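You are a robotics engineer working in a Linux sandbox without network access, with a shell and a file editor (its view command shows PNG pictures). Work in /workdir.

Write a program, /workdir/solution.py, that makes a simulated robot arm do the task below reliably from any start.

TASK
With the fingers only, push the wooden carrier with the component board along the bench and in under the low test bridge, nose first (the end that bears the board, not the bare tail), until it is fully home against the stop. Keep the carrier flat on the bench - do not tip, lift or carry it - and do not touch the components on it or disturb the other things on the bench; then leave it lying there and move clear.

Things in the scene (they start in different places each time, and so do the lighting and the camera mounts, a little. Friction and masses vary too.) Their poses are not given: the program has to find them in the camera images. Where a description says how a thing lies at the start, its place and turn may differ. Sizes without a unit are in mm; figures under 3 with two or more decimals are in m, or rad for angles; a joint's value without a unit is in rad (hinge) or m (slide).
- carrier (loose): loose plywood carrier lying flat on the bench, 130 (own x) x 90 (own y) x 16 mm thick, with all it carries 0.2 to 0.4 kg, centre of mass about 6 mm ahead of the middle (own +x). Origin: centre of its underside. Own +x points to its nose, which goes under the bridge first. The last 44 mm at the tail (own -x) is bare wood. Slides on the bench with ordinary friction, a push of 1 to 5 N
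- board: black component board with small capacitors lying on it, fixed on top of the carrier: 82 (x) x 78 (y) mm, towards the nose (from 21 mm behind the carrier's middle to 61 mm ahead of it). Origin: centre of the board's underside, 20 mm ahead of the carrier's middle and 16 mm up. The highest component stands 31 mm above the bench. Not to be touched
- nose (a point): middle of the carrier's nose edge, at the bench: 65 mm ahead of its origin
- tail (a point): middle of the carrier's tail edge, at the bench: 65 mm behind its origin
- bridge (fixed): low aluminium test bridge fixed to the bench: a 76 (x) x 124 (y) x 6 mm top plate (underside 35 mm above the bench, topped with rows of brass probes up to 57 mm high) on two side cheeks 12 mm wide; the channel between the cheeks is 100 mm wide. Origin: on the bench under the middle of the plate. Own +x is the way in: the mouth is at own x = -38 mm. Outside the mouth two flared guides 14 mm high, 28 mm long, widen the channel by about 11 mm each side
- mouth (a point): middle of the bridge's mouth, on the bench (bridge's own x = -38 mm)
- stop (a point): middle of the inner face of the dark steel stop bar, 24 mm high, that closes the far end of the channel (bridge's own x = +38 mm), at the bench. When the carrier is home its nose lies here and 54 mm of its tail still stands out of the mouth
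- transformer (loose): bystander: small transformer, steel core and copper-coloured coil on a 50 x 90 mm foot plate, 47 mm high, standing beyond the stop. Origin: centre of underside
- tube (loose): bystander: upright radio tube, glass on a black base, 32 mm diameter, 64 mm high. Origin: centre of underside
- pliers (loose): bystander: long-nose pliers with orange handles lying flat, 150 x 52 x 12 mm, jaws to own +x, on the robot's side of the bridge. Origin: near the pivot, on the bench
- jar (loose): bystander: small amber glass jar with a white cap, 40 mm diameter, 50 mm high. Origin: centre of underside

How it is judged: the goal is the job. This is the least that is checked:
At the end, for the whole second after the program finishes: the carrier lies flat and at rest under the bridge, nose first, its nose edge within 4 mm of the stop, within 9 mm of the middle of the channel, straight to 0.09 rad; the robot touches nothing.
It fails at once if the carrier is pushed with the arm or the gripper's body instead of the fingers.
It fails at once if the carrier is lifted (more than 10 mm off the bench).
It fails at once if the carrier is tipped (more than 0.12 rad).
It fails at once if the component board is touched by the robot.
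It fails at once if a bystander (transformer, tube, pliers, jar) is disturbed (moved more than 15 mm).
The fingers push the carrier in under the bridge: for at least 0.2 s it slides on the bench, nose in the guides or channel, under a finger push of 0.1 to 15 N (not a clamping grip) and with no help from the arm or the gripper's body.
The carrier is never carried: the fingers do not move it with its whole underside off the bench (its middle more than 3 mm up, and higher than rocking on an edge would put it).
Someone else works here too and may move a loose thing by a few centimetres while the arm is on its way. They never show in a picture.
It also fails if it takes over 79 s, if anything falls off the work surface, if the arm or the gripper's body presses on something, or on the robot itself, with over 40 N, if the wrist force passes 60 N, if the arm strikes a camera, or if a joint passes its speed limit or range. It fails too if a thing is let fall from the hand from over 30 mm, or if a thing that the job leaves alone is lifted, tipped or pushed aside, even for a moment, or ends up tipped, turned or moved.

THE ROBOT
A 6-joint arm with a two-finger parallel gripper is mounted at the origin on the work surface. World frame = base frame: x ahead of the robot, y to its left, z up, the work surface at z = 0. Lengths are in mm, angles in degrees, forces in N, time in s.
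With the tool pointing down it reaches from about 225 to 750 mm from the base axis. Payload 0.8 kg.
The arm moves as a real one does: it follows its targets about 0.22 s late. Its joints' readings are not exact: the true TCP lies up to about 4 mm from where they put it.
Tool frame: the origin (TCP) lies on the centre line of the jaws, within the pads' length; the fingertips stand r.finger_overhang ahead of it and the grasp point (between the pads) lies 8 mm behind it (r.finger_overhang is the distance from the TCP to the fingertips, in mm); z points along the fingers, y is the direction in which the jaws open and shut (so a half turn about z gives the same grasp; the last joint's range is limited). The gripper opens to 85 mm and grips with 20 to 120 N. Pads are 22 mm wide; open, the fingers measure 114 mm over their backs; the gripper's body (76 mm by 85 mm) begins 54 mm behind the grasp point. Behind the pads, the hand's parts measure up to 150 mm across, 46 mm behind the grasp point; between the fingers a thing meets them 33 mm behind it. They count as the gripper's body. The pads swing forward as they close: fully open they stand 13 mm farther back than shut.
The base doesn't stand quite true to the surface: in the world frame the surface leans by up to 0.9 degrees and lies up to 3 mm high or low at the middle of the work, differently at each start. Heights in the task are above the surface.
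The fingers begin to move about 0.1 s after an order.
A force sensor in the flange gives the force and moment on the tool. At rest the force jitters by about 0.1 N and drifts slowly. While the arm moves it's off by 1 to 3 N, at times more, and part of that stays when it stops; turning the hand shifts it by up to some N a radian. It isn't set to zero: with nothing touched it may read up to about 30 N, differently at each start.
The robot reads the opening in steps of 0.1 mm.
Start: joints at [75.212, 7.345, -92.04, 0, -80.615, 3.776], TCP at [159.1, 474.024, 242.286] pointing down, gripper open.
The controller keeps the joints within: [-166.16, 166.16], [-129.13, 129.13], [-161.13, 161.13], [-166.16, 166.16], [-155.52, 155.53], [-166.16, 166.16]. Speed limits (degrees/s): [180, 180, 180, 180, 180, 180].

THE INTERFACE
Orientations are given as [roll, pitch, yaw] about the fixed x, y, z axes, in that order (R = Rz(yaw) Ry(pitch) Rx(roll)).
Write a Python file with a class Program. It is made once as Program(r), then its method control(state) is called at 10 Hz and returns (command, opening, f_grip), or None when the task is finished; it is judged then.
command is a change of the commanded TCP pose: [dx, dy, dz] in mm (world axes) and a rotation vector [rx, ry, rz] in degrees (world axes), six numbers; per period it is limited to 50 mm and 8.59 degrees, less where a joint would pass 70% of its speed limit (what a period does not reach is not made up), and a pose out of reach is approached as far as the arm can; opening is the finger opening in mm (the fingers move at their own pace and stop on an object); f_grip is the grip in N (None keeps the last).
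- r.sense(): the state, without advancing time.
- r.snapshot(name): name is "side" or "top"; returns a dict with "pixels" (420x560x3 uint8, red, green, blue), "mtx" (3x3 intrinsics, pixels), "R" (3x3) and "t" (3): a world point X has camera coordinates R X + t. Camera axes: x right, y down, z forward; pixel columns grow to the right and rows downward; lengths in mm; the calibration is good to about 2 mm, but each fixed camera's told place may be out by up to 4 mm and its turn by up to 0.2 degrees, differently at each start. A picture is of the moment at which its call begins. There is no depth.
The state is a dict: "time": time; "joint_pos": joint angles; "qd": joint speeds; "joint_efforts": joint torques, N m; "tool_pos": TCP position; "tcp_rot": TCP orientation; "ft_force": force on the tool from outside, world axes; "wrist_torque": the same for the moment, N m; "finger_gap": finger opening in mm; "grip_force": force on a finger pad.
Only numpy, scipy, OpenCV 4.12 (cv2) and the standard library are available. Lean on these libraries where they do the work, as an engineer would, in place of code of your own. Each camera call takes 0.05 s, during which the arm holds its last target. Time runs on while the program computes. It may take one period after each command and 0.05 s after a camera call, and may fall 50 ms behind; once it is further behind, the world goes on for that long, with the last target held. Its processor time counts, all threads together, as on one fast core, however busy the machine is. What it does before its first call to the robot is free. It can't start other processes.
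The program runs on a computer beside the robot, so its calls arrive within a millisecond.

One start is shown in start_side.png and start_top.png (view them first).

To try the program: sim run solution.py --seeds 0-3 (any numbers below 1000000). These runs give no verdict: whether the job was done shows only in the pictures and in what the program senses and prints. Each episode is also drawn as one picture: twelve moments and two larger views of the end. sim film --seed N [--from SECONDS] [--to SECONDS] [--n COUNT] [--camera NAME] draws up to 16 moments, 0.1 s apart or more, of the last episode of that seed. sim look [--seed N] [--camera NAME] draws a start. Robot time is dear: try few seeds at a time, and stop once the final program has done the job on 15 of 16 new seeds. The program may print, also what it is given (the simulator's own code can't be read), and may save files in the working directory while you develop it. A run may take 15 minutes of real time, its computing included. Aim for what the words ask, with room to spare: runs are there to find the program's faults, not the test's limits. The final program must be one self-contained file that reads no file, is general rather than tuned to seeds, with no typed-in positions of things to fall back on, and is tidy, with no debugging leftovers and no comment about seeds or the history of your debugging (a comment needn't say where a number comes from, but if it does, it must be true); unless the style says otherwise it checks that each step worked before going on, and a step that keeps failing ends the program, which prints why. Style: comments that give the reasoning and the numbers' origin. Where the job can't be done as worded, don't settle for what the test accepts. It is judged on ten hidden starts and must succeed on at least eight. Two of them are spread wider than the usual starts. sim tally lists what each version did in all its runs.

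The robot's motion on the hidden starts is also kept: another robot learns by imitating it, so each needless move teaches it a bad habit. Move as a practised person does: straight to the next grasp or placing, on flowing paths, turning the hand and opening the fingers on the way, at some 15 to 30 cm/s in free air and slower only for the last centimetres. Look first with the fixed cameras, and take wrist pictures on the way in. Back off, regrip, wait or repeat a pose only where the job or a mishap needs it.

View /workdir/start_side.png

View /workdir/start_top.png

```bash
cd /workdir; ls -la; sim --help; sim run --help; sim look --help; sim film --help; python3 -V; nproc
```

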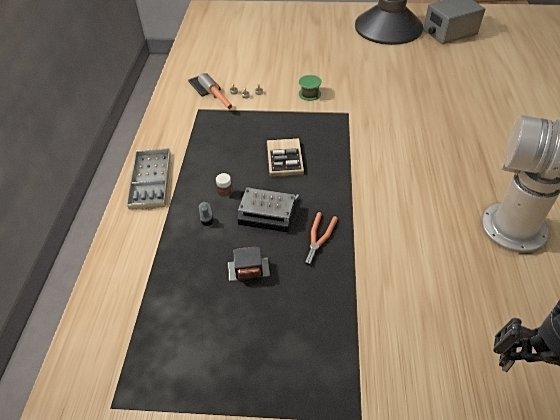

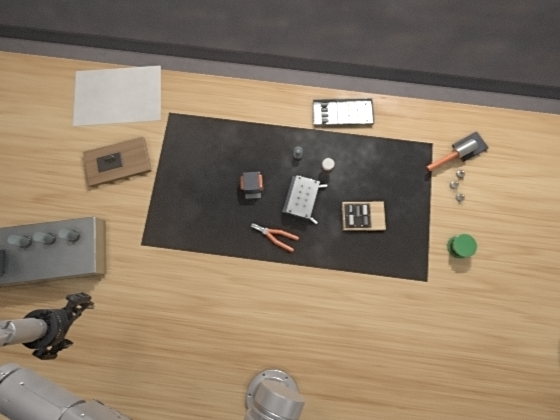

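```text
total 604
drwxr-xr-x  3 agent agent   4096 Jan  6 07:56 .
drwxr-xr-x 23 root  root    4096 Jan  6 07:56 ..
drwxr-xr-x  2 agent agent   4096 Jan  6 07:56 pics
-rw-r--r--  1 agent agent 319714 Jan  1  1970 start_side.png
-rw-r--r--  1 agent agent 282506 Jan  1  1970 start_top.png
usage: sim [-h] {run,look,film,tally} ...

positional arguments:
  {run,look,film,tally}

options:
  -h, --help            show this help message and exit
usage: sim run [-h] [--seeds SEEDS] [--film] program

positional arguments:
  program

options:
  -h, --help     show this help message and exit
  --seeds SEEDS
  --film
usage: sim look [-h] [--seed SEED] [--camera CAMERA]

options:
  -h, --help       show this help message and exit
  --seed SEED
  --camera CAMERA
usage: sim film [-h] [--seed SEED] [--from START] [--to STOP] [--n N]
                [--camera CAMERA]

options:
  -h, --help       show this help message and exit
  --seed SEED
  --from START
  --to STOP
  --n N
  --camera CAMERA
Python 3.13.15
4
```

```bash
cd /workdir; mkdir -p data; cat > grab.py <<'E'
import numpy as np, pickle, time, os
class Program:
    def __init__(s,r):
        s.r=r
        d={n:r.snapshot(n) for n in ('top','side')}
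        d['top2']=r.snapshot('top')
        d['state']=r.sense()
        print(d['state'], r.finger_overhang, [a for a in dir(r) if a[0]!='_'])
        pickle.dump(d,open('data/g_%d.pkl'%time.time_ns(),'wb'))
    def control(s,st): return None
E
sim run grab.py --seeds 0-3; ls data pics; sim tally
```

```text
seed 0: ran (1.45 s)
  peaks (forces smoothed over 0.04 s; joint_speed as a share of its limit): {'wrist_N': 0.02, 'joint_speed': 0.0}
  printed:
    {'time': 0.15, 'joint_pos': array([ 7.52134106e+01,  7.34610597e+00, -9.20409025e+01,  8.87490322e-03,
           -8.06154316e+01,  3.77569532e+00]), 'qd': array([-0.09463898, -0.0335162 , -0.11224127,  0.03810611,  0.01766222,
           -0.02997817]), 'joint_efforts': array([-2.12112389e-02, -1.79947598e+01,  1.38335579e+01, -5.13348018e-01,
           -1.11675675e-02,  9.49345678e-03]), 'tool_pos': array([159.04432688, 474.0307097 , 242.2649454 ]), 'tcp_rot': array([-1.79991423e+02,  3.00974730e-03,  7.14477273e+01]), 'ft_force': array([  3.35521464,   6.18769444, -10.31283485]), 'wrist_torque': array([ 0.15205459, -0.19362998, -0.07105456]), 'grip_force': 0.0, 'finger_gap': 85.44600000000001} 11.0 ['PlanningError', 'finger_overhang', 'sense', 'snapshot']
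seed 1: ran (1.45 s)
  peaks (forces smoothed over 0.04 s; joint_speed as a share of its limit): {'wrist_N': 0.03, 'joint_speed': 0.0}
  printed:
    {'time': 0.15, 'joint_pos': array([ 7.52121898e+01,  7.36760388e+00, -9.20919954e+01,  8.36679647e-03,
           -8.06151158e+01,  3.77640861e+00]), 'qd': array([-0.02311007,  0.02456615,  0.03885033, -0.13636985,  0.00743412,
            0.01573564]), 'joint_efforts': array([-1.89905120e-01, -1.55752550e+01,  1.27121394e+01, -5.28794533e-01,
            6.04282811e-03, -9.66215242e-03]), 'tool_pos': array([158.97334132, 473.71016109, 241.67505252]), 'tcp_rot': array([-1.79996671e+02,  7.50958338e-02,  7.14458729e+01]), 'ft_force': array([ 0.89442613, -6.08137458, -2.65427167]), 'wrist_torque': array([-0.06839763,  0.01877589, -0.06444872]), 'grip_force': 0.0, 'finger_gap': 85.44600000000001} 11.0 ['PlanningError', 'finger_overhang', 'sense', 'snapshot']
seed 2: ran (1.45 s)
  peaks (forces smoothed over 0.04 s; joint_speed as a share of its limit): {'wrist_N': 0.02, 'joint_speed': 0.0}
  printed:
    {'time': 0.15, 'joint_pos': array([ 7.52134921e+01,  7.34490196e+00, -9.20395096e+01,  6.76847269e-03,
           -8.06139418e+01,  3.77539221e+00]), 'qd': array([ 0.21048537,  0.02670547, -0.10947833,  0.09797906,  0.04687545,
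            0.0182864 ]), 'joint_efforts': array([ 7.22132380e-03, -1.80327509e+01,  1.38072683e+01, -5.08054446e-01,
           -1.88596776e-02,  6.83662391e-05]), 'tool_pos': array([159.05818612, 474.04453616, 242.28800947]), 'tcp_rot': array([-1.79993228e+02, -1.20467716e-03,  7.14484552e+01]), 'ft_force': array([-0.32562133, -2.14964941, -8.89288297]), 'wrist_torque': array([ 0.07161018,  0.11557758, -0.02897519]), 'grip_force': 0.0, 'finger_gap': 85.44600000000001} 11.0 ['PlanningError', 'finger_overhang', 'sense', 'snapshot']
seed 3: ran (1.45 s)
  peaks (forces smoothed over 0.04 s; joint_speed as a share of its limit): {'wrist_N': 0.03, 'joint_speed': 0.0}
  printed:
    {'time': 0.15, 'joint_pos': array([ 7.52130338e+01,  7.34837820e+00, -9.20914566e+01,  5.87196282e-03,
           -8.06145729e+01,  3.77406960e+00]), 'qd': array([-0.04719673, -0.06735637, -0.05565818, -0.01621581,  0.00520636,
            0.06193919]), 'joint_efforts': array([ 2.37477454e-01, -1.79704886e+01,  1.26666706e+01, -4.81765662e-01,
           -2.36021610e-02,  1.22062309e-03]), 'tool_pos': array([158.98060967, 473.71737027, 241.84848118]), 'tcp_rot': array([-1.79997790e+02,  5.46705333e-02,  7.14494641e+01]), 'ft_force': array([2.96640841, 0.09268505, 0.45555422]), 'wrist_torque': array([ 0.00489813, -0.04031781, -0.02520442]), 'grip_force': 0.0, 'finger_gap': 85.44600000000001} 11.0 ['PlanningError', 'finger_overhang', 'sense', 'snapshot']
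4 run
data:
g_1799222406275643825.pkl
g_1799222406277520577.pkl
g_1799222406302605303.pkl
g_1799222406317560871.pkl

pics:
version 1, grab.py: 4 runs, on seeds 0-3; peak wrist force 0 N, highest fall 0 mm, largest shift of a thing to be left alone 0 mm
The program as it stands hasn't run.
```

```bash
cd /workdir; cat > v.py <<'E'
import pickle,glob,cv2,numpy as np
np.set_printoptions(precision=3,suppress=True)
rows=[];full=[]
for f in sorted(glob.glob('data/g_*')):
    d=pickle.load(open(f,'rb'))
    for n in('top','side'):
        s=d[n];print(n,s['mtx'].ravel(),-s['R'].T@s['t'],s['R'].ravel())
    print(np.std(d['top']['pixels'].astype(float)-d['top2']['pixels']))
    full.append(np.hstack([d['top']['pixels'],d['side']['pixels']]))
    rows.append(np.hstack([cv2.resize(d['top']['pixels'][130:270,220:420],None,fx=4,fy=4,interpolation=cv2.INTER_CUBIC),cv2.resize(d['side']['pixels'][120:260,170:370],None,fx=4,fy=4,interpolation=cv2.INTER_CUBIC)]))
cv2.imwrite('a.png',np.vstack(full)[...,::-1]);cv2.imwrite('b.png',np.vstack(rows[:2])[...,::-1]);cv2.imwrite('c.png',np.vstack(rows[2:])[...,::-1])
E
python3 v.py; sim look --seed 10
```

View /workdir/a.png

View /workdir/b.png

```text
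top [370.962   0.    283.147   0.    370.962 205.487   0.      0.      1.   ] [ 285.425   26.755 1180.992] [-0.096 -0.995 -0.007 -0.969  0.095 -0.229  0.229 -0.015 -0.973]
side [483.996   0.    283.426   0.    483.996 207.765   0.      0.      1.   ] [491.777 783.038 930.488] [-0.996 -0.093 -0.001 -0.07   0.747 -0.661  0.062 -0.658 -0.751]
2.1273090756136415
top [370.962   0.    283.147   0.    370.962 205.487   0.      0.      1.   ] [ 294.2      1.645 1159.038] [-0.023 -1.    -0.01  -0.974  0.025 -0.224  0.224  0.005 -0.975]
side [483.996   0.    283.426   0.    483.996 207.765   0.      0.      1.   ] [499.218 767.987 896.607] [-0.996 -0.085  0.013 -0.072  0.742 -0.667  0.047 -0.665 -0.745]
1.9241889694422554
top [370.962   0.    283.147   0.    370.962 205.487   0.      0.      1.   ] [ 284.233   17.032 1177.363] [ 0.023 -1.    -0.011 -0.977 -0.02  -0.213  0.212  0.015 -0.977]
side [483.996   0.    283.426   0.    483.996 207.765   0.      0.      1.   ] [465.364 793.553 887.324] [-0.997 -0.081 -0.008 -0.053  0.721 -0.691  0.062 -0.688 -0.723]
1.9723858469952658
top [370.962   0.    283.147   0.    370.962 205.487   0.      0.      1.   ] [ 293.537   22.111 1182.124] [-0.039 -0.999 -0.007 -0.975  0.039 -0.22   0.22  -0.001 -0.976]
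side [483.996   0.    283.426   0.    483.996 207.765   0.      0.      1.   ] [509.7   790.725 901.545] [-0.999 -0.049 -0.002 -0.035  0.744 -0.667  0.034 -0.667 -0.745]
1.999870161403668
picture: /workdir/pics/look_1.png
```

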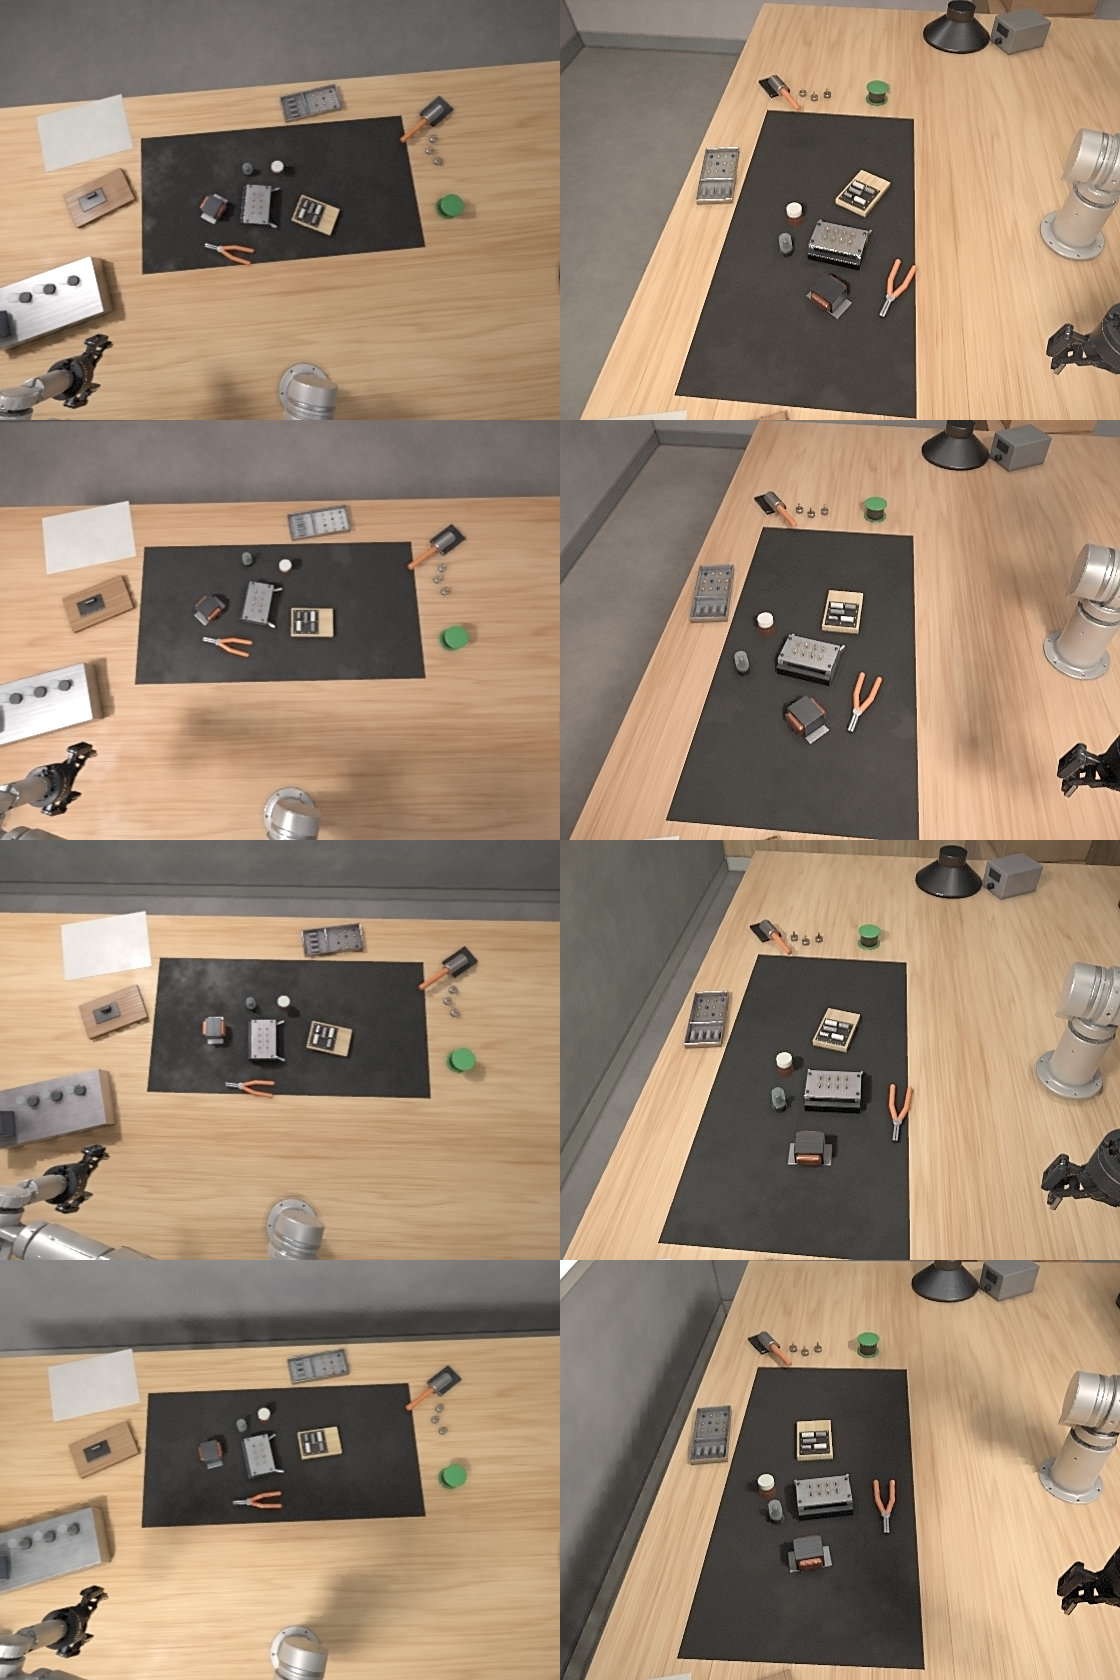

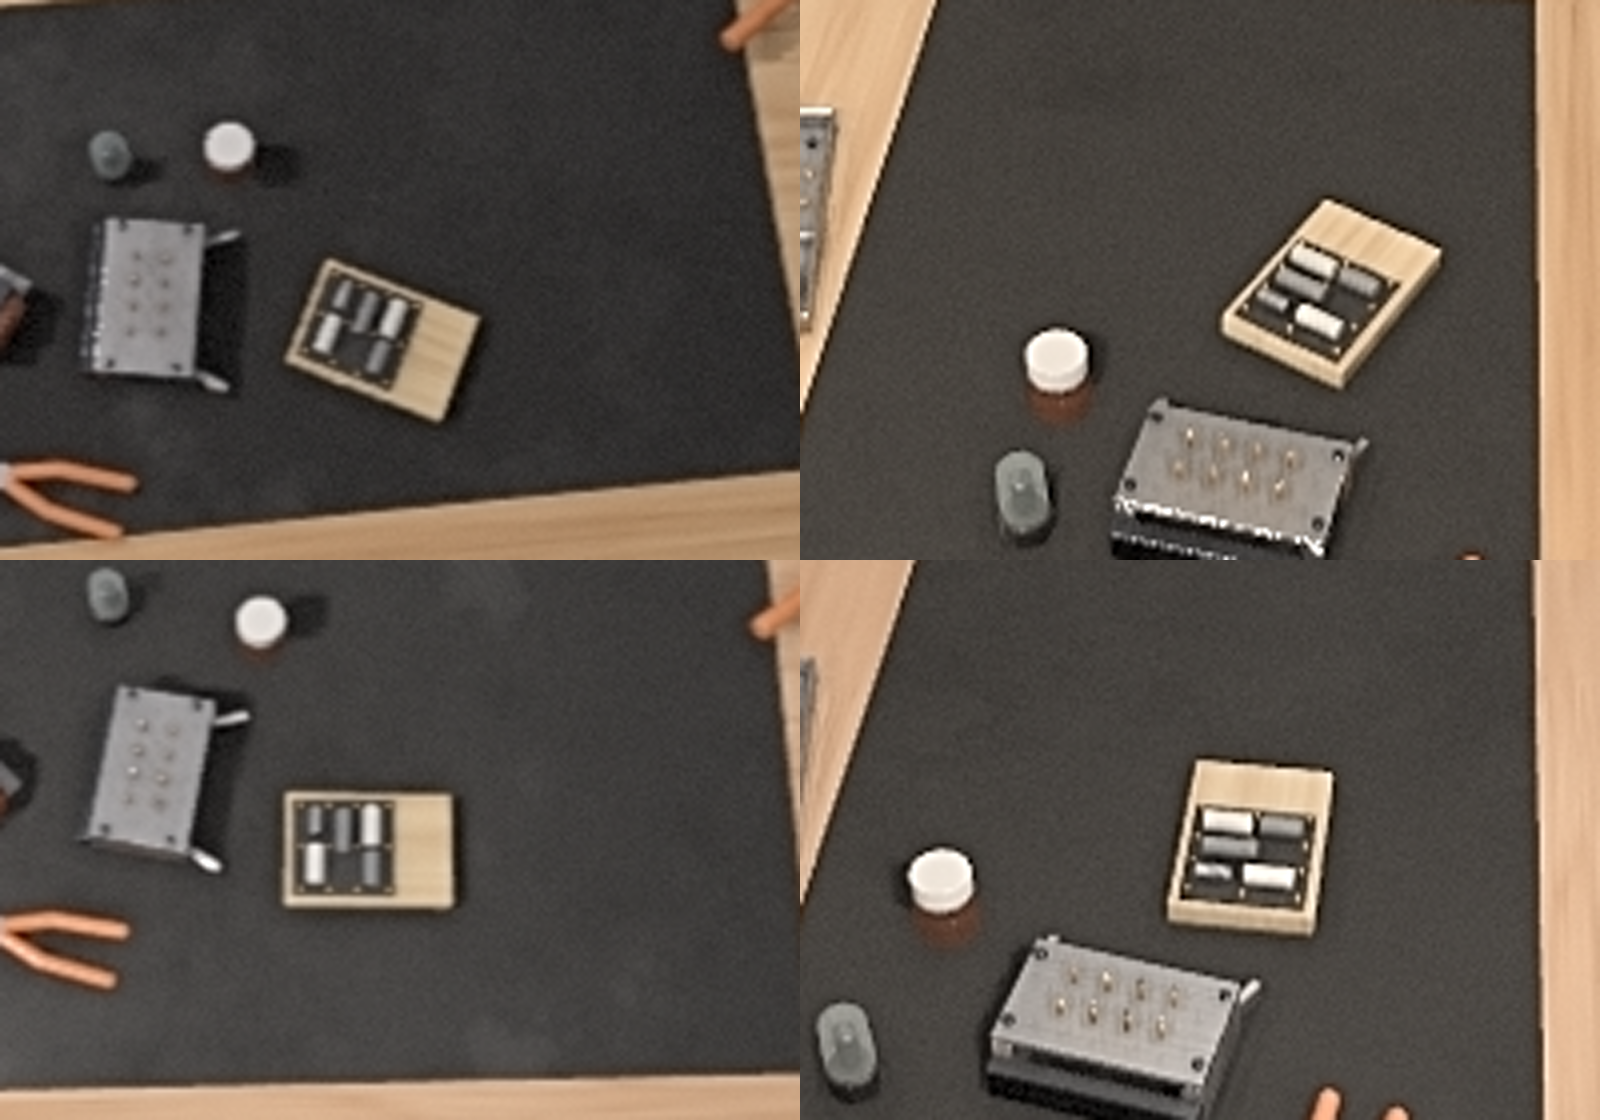

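```bash
cd /workdir; sed -i '/print(d/d' grab.py; sim run grab.py --seeds 4-19 >/dev/null; cat > v.py <<'E'
import pickle,glob,cv2,numpy as np
T=[];S=[]
for f in sorted(glob.glob('data/g_*')):
    d=pickle.load(open(f,'rb'))
    T.append(cv2.resize(d['top']['pixels'][120:280,190:410],None,fx=2,fy=2,interpolation=cv2.INTER_CUBIC))
    S.append(cv2.resize(d['side']['pixels'][120:290,160:380],None,fx=2,fy=2,interpolation=cv2.INTER_CUBIC))
for n,A in(('a',T),('b',S)):
    cv2.imwrite(n+'.png',np.vstack([np.hstack(A[i:i+4]) for i in range(0,20,4)])[...,::-1])
E
python3 v.py
```

View /workdir/a.png

View /workdir/b.png

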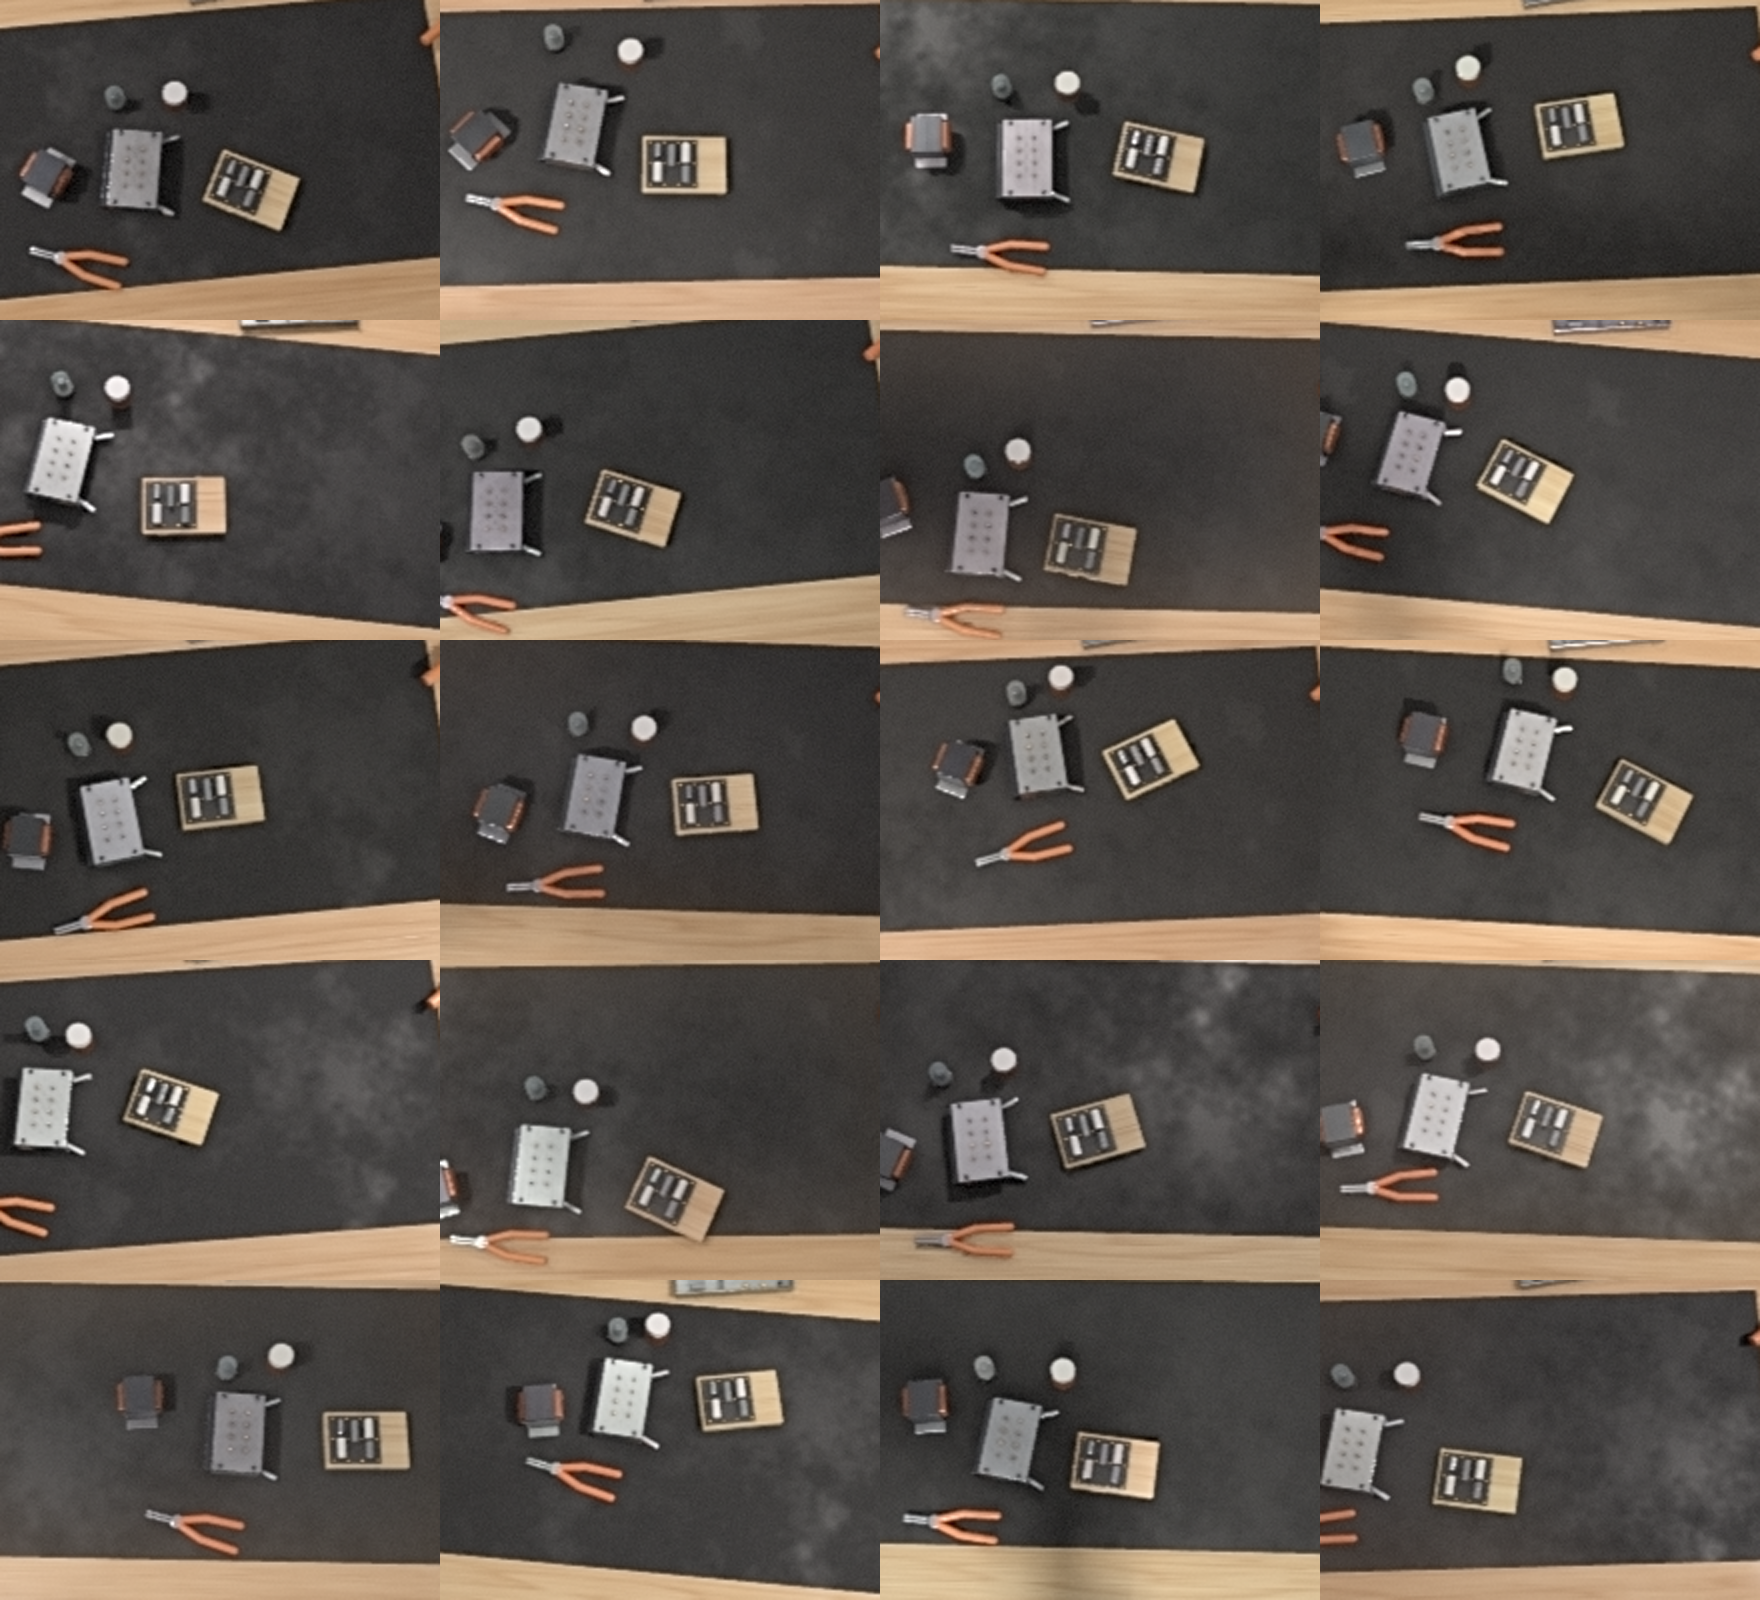

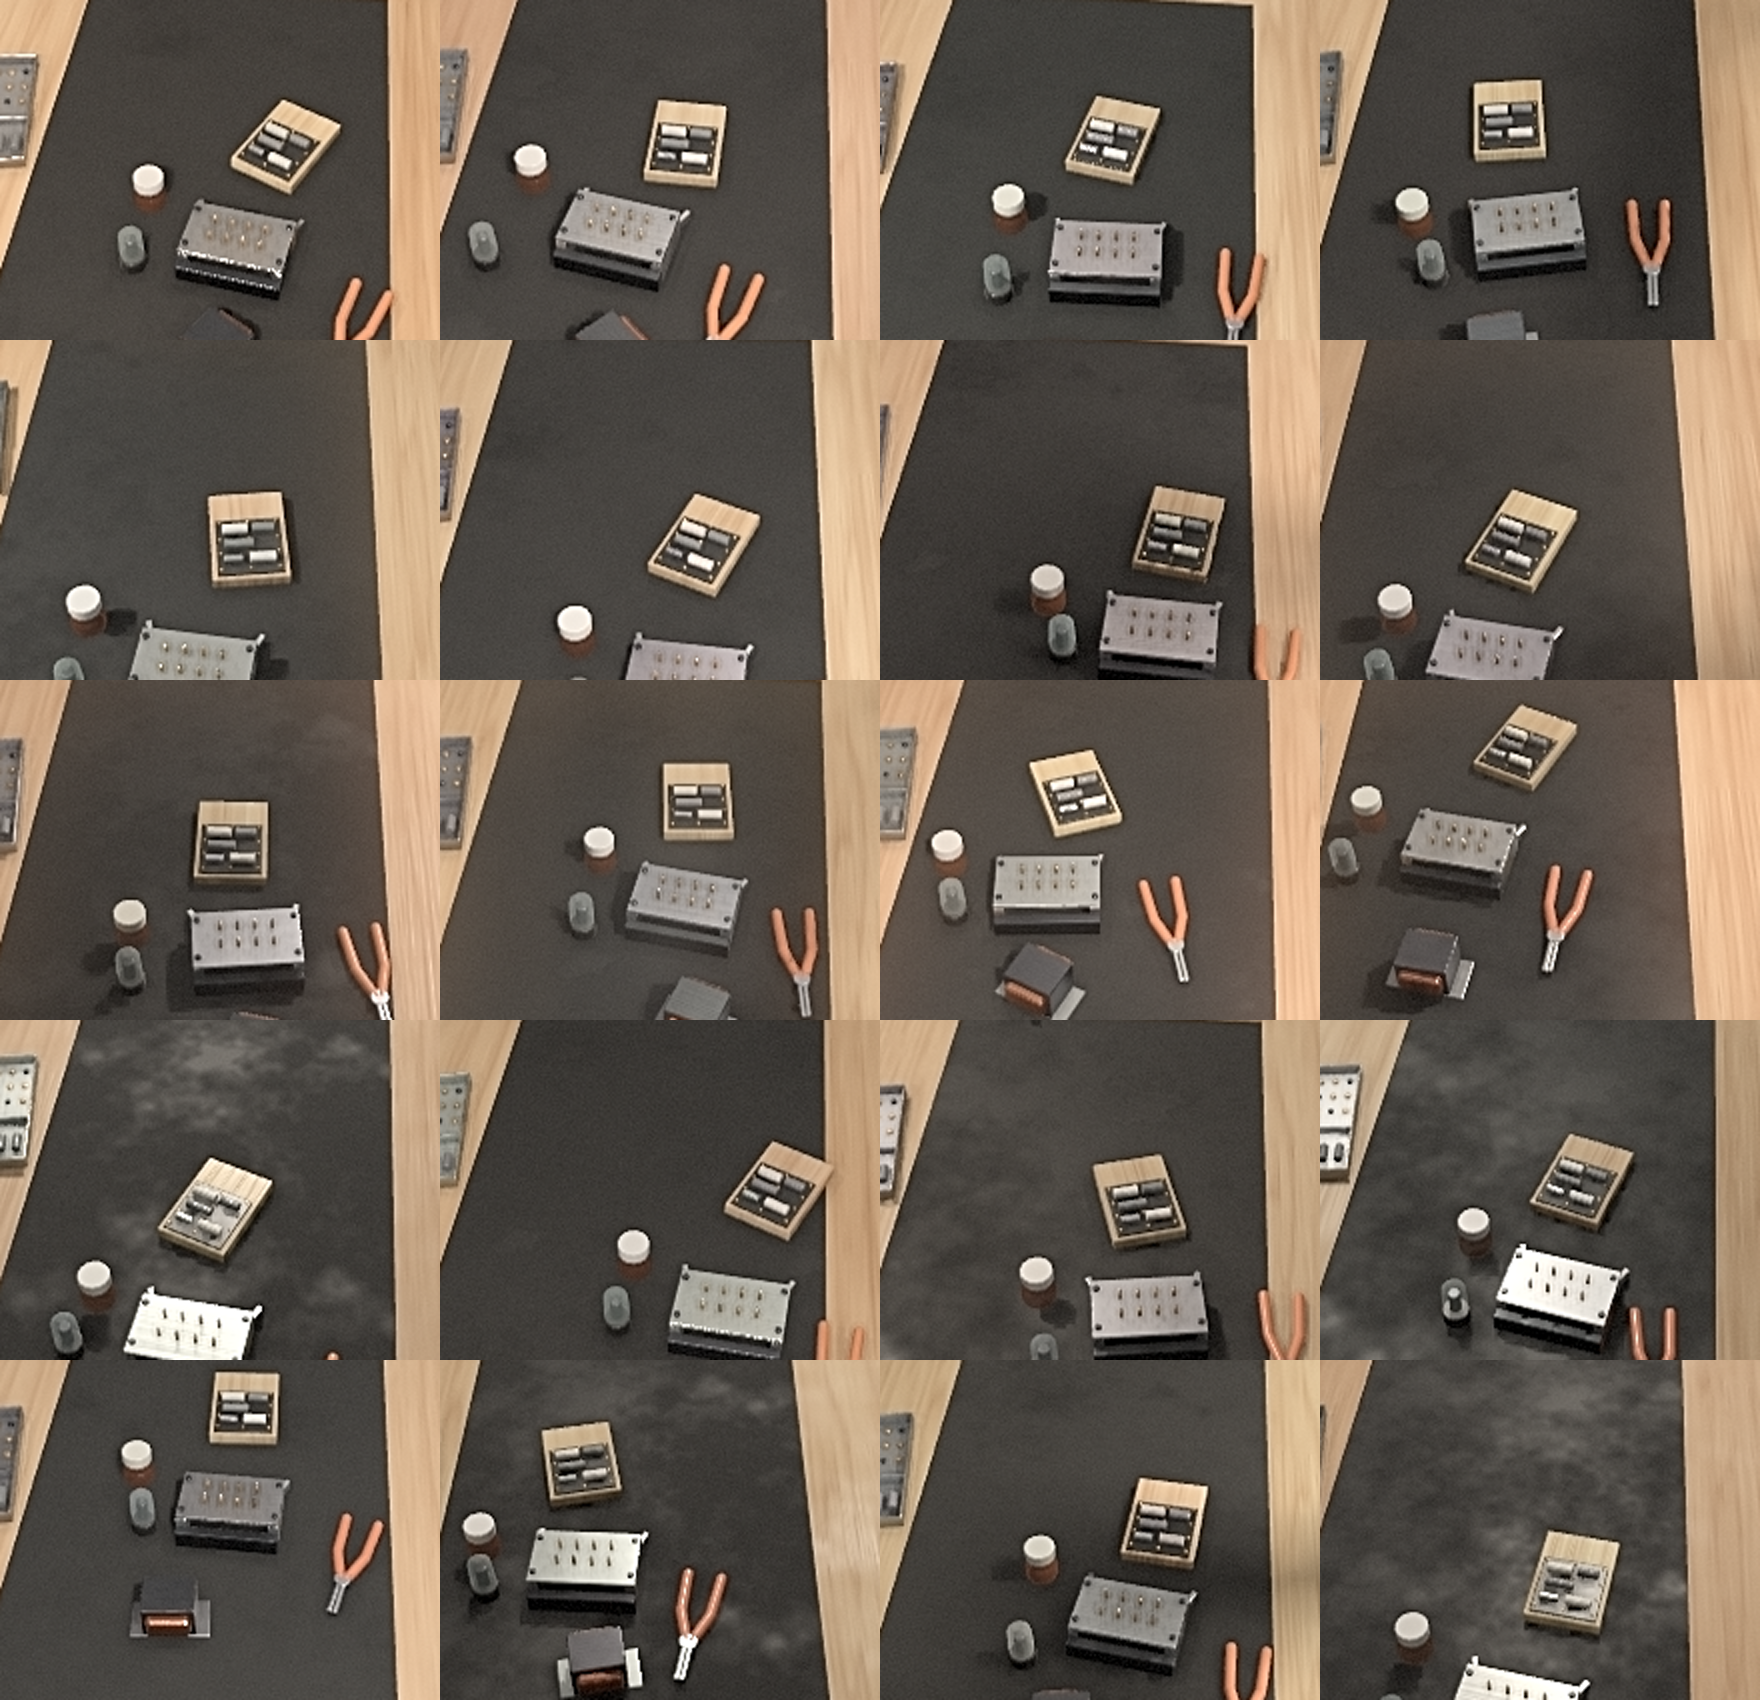

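```bash
cd /workdir; cat > per.py <<'E'
import cv2
import numpy as np
from scipy.ndimage import map_coordinates
from scipy.optimize import least_squares

cv2.setNumThreads(1)

# ---- The things, from the task description (mm) ----
HALF_L, HALF_W, THICK = 65.0, 45.0, 16.0      # carrier
BOARD_BACK, BOARD_FRONT, BOARD_HALF_W = -21.0, 61.0, 39.0
PLATE_HALF_L, PLATE_HALF_W, PLATE_TOP = 38.0, 62.0, 41.0


# ---- Planar poses: (x, y, heading in rad) ----
def wrap(a):
    return (a + np.pi) % (2 * np.pi) - np.pi


def rot(a):
    return np.array([[np.cos(a), -np.sin(a)], [np.sin(a), np.cos(a)]])


def compose(a, b):
    """Pose b, given in frame a, in a's parent frame."""
    return np.r_[a[:2] + rot(a[2]) @ np.asarray(b[:2]), a[2] + b[2]]


def relative(a, b):
    """Pose b seen from frame a."""
    return np.r_[rot(-a[2]) @ (b[:2] - a[:2]), wrap(b[2] - a[2])]


def place(pose, pts):
    """Points (n x 3) of a thing lying at pose, in the world."""
    return np.c_[pts[:, :2] @ rot(pose[2]).T + pose[:2], pts[:, 2]]


# ---- Seeing ----
class View:
    """One picture with its calibration."""

    def __init__(self, shot):
        self.rgb = shot["pixels"].astype(np.float32)
        self.grey = cv2.cvtColor(self.rgb, cv2.COLOR_RGB2GRAY)
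        self.P = shot["mtx"] @ np.c_[shot["R"], shot["t"]]
        self.eye = -shot["R"].T @ shot["t"]

    def project(self, pts):
        h = pts @ self.P[:, :3].T + self.P[:, 3]
        return h[..., :2] / h[..., 2:]

    def sample(self, pts):
        uv = self.project(pts)
        return map_coordinates(self.grey, [uv[..., 1], uv[..., 0]], order=1, mode="nearest")

    def plan_view(self, corner, size, z):
        """The plane at height z as seen from straight above, CELL mm to a pixel: brightness and
        warmth (red less blue, which tells wood from metal and mat)."""
        to_world = np.array([[CELL, 0, corner[0]], [0, CELL, corner[1]], [0, 0, z], [0, 0, 1]])
        rgb = cv2.warpPerspective(self.rgb, self.P @ to_world, tuple(int(s / CELL) for s in size),
                                  flags=cv2.INTER_LINEAR | cv2.WARP_INVERSE_MAP,
                                  borderMode=cv2.BORDER_REPLICATE)
        return np.dstack([np.sqrt(rgb.mean(axis=2)), 8 * (rgb[..., 0] - rgb[..., 2]) / (rgb.mean(axis=2) + 60)])


CELL = 4.0


def carrier_look(x, y):
    """Rough appearance of the carrier in its own frame, in plan_view's units, and where it counts."""
    wood = (abs(x) < HALF_L) & (abs(y) < HALF_W)
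    board = (x > BOARD_BACK) & (x < BOARD_FRONT) & (abs(y) < BOARD_HALF_W)
    parts = (x > BOARD_BACK + 8) & (x < BOARD_FRONT - 8) & (abs(y) < BOARD_HALF_W - 8)
    wood &= ~board
    return np.dstack([7 + 6 * wood + 2.5 * parts, 2.5 * wood]), (abs(x) < HALF_L + 12) & (abs(y) < HALF_W + 12)


def plate_look(x, y):
    plate = (abs(x) < PLATE_HALF_L) & (abs(y) < PLATE_HALF_W)
    return np.dstack([7 + 5.0 * plate, 0 * x]), (abs(x) < PLATE_HALF_L + 16) & (abs(y) < PLATE_HALF_W + 16)


def search(view, look, z, centre, reach, headings):
    """Coarse pose of a thing within reach (x, y) of centre, by normalised correlation, and its score."""
    n = 24
    corner = np.asarray(centre) - reach - n * CELL
    image = view.plan_view(corner, 2 * (np.asarray(reach) + n * CELL) + CELL, z)
    gx, gy = np.meshgrid(*[np.arange(-n, n + 1) * CELL] * 2)
    best = (-1.0, None)
    for a in headings:
        pattern, mask = look(gx * np.cos(a) + gy * np.sin(a), gy * np.cos(a) - gx * np.sin(a))
        pattern = cv2.GaussianBlur(pattern.astype(np.float32), (0, 0), 0.7)
        score = cv2.matchTemplate(image, pattern, cv2.TM_CCOEFF_NORMED, mask=mask.astype(np.float32))
        _, top, _, at = cv2.minMaxLoc(np.nan_to_num(score, posinf=0))
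        if top > best[0]:
            best = (top, np.r_[corner + (np.array(at) + n) * CELL, a])
    return best[1], best[0]


def edge(a, b, z, normal, step=4.0):
    """Sample points along an edge, short of its corners: rows of x, y, z and the normal to the dark side."""
    a, b = np.array(a, float), np.array(b, float)
    length = np.linalg.norm(b - a)
    s = np.linspace(5, length - 5, int(length / step))[:, None] / length
    return np.c_[a + s * (b - a), np.tile([z, *normal], (len(s), 1))]


def rectangle(hl, hw, z):
    return [edge((hl, -hw), (hl, hw), z, (1, 0)), edge((-hl, -hw), (-hl, hw), z, (-1, 0)),
            edge((-hl, hw), (hl, hw), z, (0, 1)), edge((-hl, -hw), (hl, -hw), z, (0, -1))]


def carrier_edges(view, pose):
    """The carrier's outline: a side that faces the camera ends at the bench, the others at the top."""
    eye = rot(-pose[2]) @ (view.eye[:2] - pose[:2])
    e = np.vstack(rectangle(HALF_L, HALF_W, THICK))
    e[np.sum((eye - e[:, :2]) * e[:, 3:], axis=1) > 0, 2] = 0.0
    return e


def plate_edges(view, pose):
    return np.vstack(rectangle(PLATE_HALF_L, PLATE_HALF_W, PLATE_TOP))


def hidden_by(bridge, view, pts):
    """Which points the bridge, with its probes and guides, may hide from the camera."""
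    hidden = np.zeros(len(pts), bool)
    for z, back in ((14.0, 72.0), (28.0, 44.0), (PLATE_TOP, 44.0)):
        ray = pts + (view.eye - pts) * ((z - pts[:, 2]) / (view.eye[2] - pts[:, 2]))[:, None]
        x, y = ((ray[:, :2] - bridge[:2]) @ rot(bridge[2])).T
        hidden |= (x > -back) & (x < 60) & (abs(y) < 76) & ((x > -44) | (abs(y) > 48))
    return hidden


def fit(view, pose, edges, bridge=None, spans=(9.0, 5.0, 4.0)):
    """Refine a pose on the bright-to-dark steps across its edges. Returns the pose, the share of the
    edge points that agree with it, and the information (1/mm^2) that they give on it."""
    pose = np.array(pose, float)
    for span in spans:
        e = edges(view, pose)
        total = len(e)
        if bridge is not None:
            e = e[~hidden_by(bridge, view, place(pose, e))]
        pts, normal = place(pose, e), e[:, 3:] @ rot(pose[2]).T
        d = np.arange(-span - 2, span + 2.01, 0.5)
        profile = view.sample(pts[:, None] + d[:, None] * np.c_[normal, np.zeros(len(e))][:, None])
        drop = profile[:, :-8] - profile[:, 8:]
        k = drop.argmax(axis=1)
        peak = drop.max(axis=1)
        seen = (peak > 15) & (k > 0) & (k < drop.shape[1] - 1)
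        w = np.maximum(drop - 0.6 * peak[:, None], 0) * (abs(np.arange(drop.shape[1]) - k[:, None]) < 7)
        off = (w @ d[4:-4] / (w.sum(axis=1) + 1e-9))[seen]
        arm, normal = (pts[:, :2] - pose[:2])[seen], normal[seen]
        # The turn is scaled to mm at 50 mm, so that a weak prior holds what the edges leave open.
        J = np.c_[normal, (arm[:, 0] * normal[:, 1] - arm[:, 1] * normal[:, 0]) / 50]
        step, weight = np.zeros(3), np.ones(len(off))
        for _ in range(8):
            info = J.T @ (J * weight[:, None])
            step = np.linalg.solve(info + 0.1 * np.eye(3), J.T @ (weight * off))
            weight = 1 / (1 + ((off - J @ step) / 1.2) ** 2)
        pose += step / [1, 1, 50]
    good = abs(off - J @ step) < 2.0
    return pose, good.sum() / total, J[good].T @ J[good]
E
cat > t.py <<'E'
from per import *
import pickle,glob,time
np.set_printoptions(precision=2,suppress=True,linewidth=200)
D=np.array([1,1,180/np.pi]);ims=[]
for i,f in enumerate(sorted(glob.glob('data/g_*'))):
    d=pickle.load(open(f,'rb'));V={n:View(d[n]) for n in('top','side','top2')}
    t=time.process_time()
    c,sc=search(V['top'],carrier_look,16,(500,0),(250,450),np.radians(np.arange(0,360,10)))
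    b,sb=search(V['top'],plate_look,41,(500,0),(250,450),np.radians(np.arange(0,180,10)))
    t1=time.process_time()-t
    R={};t=time.process_time()
    for n,v in V.items():
        B,qb,_=fit(v,b,plate_edges,spans=(12,7,4,4));C,qc,_=fit(v,c,carrier_edges,B,spans=(12,7,4,4));R[n]=(B,C,relative(B,C),qb,qc)
        if n!='top2':
            u=v.project(np.r_[(B[:2]+C[:2])/2,20]).astype(int);o=u-[65,60]
            im=cv2.resize(d[n]['pixels'][o[1]:o[1]+120,o[0]:o[0]+130],None,fx=3,fy=3,interpolation=cv2.INTER_CUBIC)
            for p in np.vstack([v.project(place(B,plate_edges(v,B))),v.project(place(C,carrier_edges(v,C)))]):
                q=((p-o+.5)*3-.5).round().astype(int)
                if 0<=q[1]<360 and 0<=q[0]<390: im[q[1],q[0]]=(0,255,0)
            ims.append(im)
    T,S=R['top'],R['side']
    print(i,'%.2f %.2f t %.2f %.3f'%(sc,sb,t1,time.process_time()-t),'B',T[0]*D,'rel',T[2]*D,'dB',(S[0]-T[0])*D,'drel',(S[2]-T[2])*D,'rep',(R['top2'][2]-T[2])*D,np.array([T[3:],S[3:]]).ravel())
cv2.imwrite('a.png',np.vstack([np.hstack(ims[i:i+4]) for i in range(0,16,4)])[...,::-1])
E
python3 t.py
```

View /workdir/a.png

```text
0 0.80 0.91 t 1.94 0.031 B [567.54  91.45  80.39] rel [-187.59   14.37  -17.8 ] dB [ 1.48  5.41 -0.02] drel [ 1.46  0.55 -0.23] rep [ 0.14  0.5  -0.15] [0.96 0.99 0.91 0.74]
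1 0.79 0.90 t 1.70 0.037 B [631.09  86.32  79.03] rel [-177.92   29.39    8.61] dB [-6.24 -0.57 -0.18] drel [0.09 0.06 0.56] rep [-0.01 -0.06  0.05] [0.97 1.   0.99 1.  ]
2 0.76 0.90 t 1.82 0.038 B [552.9   98.51  91.77] rel [-210.2    -6.81  -13.67] dB [-0.82  3.27 -0.52] drel [-1.81 -1.3  -0.1 ] rep [-0.01  0.   -0.05] [0.98 1.   0.93 0.76]
3 0.76 0.91 t 1.67 0.036 B [590.04  95.25 100.38] rel [-287.92    0.57  176.77] dB [ 2.79 -4.24  0.25] drel [ 1.94  1.85 -0.02] rep [ 0.02  0.01 -0.01] [1.   0.38 0.96 0.35]
4 0.76 0.90 t 1.77 0.041 B [580.21 233.98  84.04] rel [-285.64    7.53 -167.78] dB [ 2.3  -1.07 -0.42] drel [ 4.82 -1.96  2.78] rep [ 0.05 -0.43  0.18] [0.86 0.39 0.97 0.4 ]
5 0.76 0.89 t 1.83 0.038 B [533.92 215.87  84.52] rel [-293.67   17.02  162.24] dB [ 0.44 -0.69  0.53] drel [-12.38   5.95  -0.13] rep [ 0.02  0.36 -0.26] [0.96 0.4  0.99 0.32]
6 0.81 0.90 t 1.61 0.042 B [489.18 138.53  87.64] rel [-170.98   10.32   -7.51] dB [ 1.84  0.01 -0.33] drel [-1.39  0.18  0.44] rep [ 0.03  0.   -0.03] [0.96 1.   0.99 0.97]
7 0.78 0.91 t 1.79 0.034 B [605.06 185.32  80.2 ] rel [-187.54   -8.9   -13.1 ] dB [1.88 2.88 0.42] drel [-1.21  0.56  0.06] rep [-0.   -0.02 -0.04] [0.97 1.   0.97 1.  ]
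8 0.81 0.90 t 1.59 0.023 B [548.89 120.91  96.43] rel [-175.95   -8.01   -5.  ] dB [-2.8  -2.88  0.36] drel [-1.26  1.78 -0.4 ] rep [-0.01  0.12 -0.04] [0.97 1.   1.   0.89]
9 0.76 0.89 t 1.64 0.037 B [556.38  54.71  81.62] rel [-191.03  -25.62   13.8 ] dB [-1.66  6.03  0.64] drel [ 0.4   2.04 -0.47] rep [ 0.03 -0.3   0.06] [0.99 1.   0.96 0.99]
10 0.76 0.91 t 1.66 0.022 B [657.66  57.25  96.26] rel [-268.3     1.82 -163.07] dB [-4.07  9.58  0.34] drel [-15.8   -0.08  -0.1 ] rep [-0.01  0.43 -0.16] [1.   0.39 0.77 0.29]
11 0.75 0.91 t 1.40 0.041 B [653.06   7.09  79.56] rel [-208.09   29.88  -15.29] dB [ 7.73  0.58 -0.65] drel [-2.27 -2.01  0.72] rep [ 0.01 -0.03  0.  ] [0.98 1.   0.93 0.97]
12 0.77 0.91 t 1.72 0.041 B [605.18 232.59  82.27] rel [-199.16  -21.67  -15.31] dB [0.38 0.97 0.53] drel [-2.86  1.83 -0.2 ] rep [ 0.08 -0.18  0.03] [0.8  0.98 0.98 0.7 ]
13 0.70 0.92 t 1.81 0.039 B [492.87 153.35  84.25] rel [-211.69   29.91  -19.4 ] dB [-5.1  -2.02  0.68] drel [-0.89  3.01 -0.87] rep [-0.04 -0.18  0.04] [0.98 0.99 0.94 0.89]
14 0.78 0.91 t 1.24 0.037 B [514.64 146.74  98.47] rel [-273.25  -10.96 -171.46] dB [ 4.   -2.52 -0.56] drel [ 3.77  2.26 -1.73] rep [0.01 0.03 0.09] [0.98 0.4  0.98 0.35]
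15 0.78 0.94 t 1.34 0.023 B [558.75 145.36  79.52] rel [-188.67  -25.97   -6.1 ] dB [-2.05  1.9   0.01] drel [ 2.21  2.1  -0.32] rep [ 0.01  0.12 -0.01] [0.97 1.   0.97 0.52]
16 0.81 0.91 t 1.21 0.027 B [573.33 -43.    86.94] rel [-204.02   -8.21    4.12] dB [ 5.18 -7.73 -0.05] drel [-0.76 -0.04  0.44] rep [ 0.07  0.07 -0.03] [0.98 1.   0.79 0.93]
17 0.81 0.92 t 1.62 0.049 B [649.88  40.59  86.6 ] rel [-188.48  -34.23   14.12] dB [ 5.23 -3.04  0.18] drel [-2.66  0.62 -0.06] rep [-0.01  0.08  0.  ] [0.98 1.   0.94 0.94]
18 0.81 0.93 t 1.82 0.041 B [547.08 120.97  80.68] rel [-170.69    4.55    2.75] dB [-0.43  3.37 -0.77] drel [-0.74 -2.08  0.76] rep [-0.08 -0.03  0.05] [0.98 0.99 0.98 0.95]
19 0.80 0.93 t 1.70 0.042 B [570.3  251.71  80.31] rel [-200.56   15.22    1.11] dB [ 2.83 -5.95 -0.52] drel [-0.13 -1.2   0.56] rep [-0.02 -0.06  0.04] [0.91 0.99 0.98 0.99]
```

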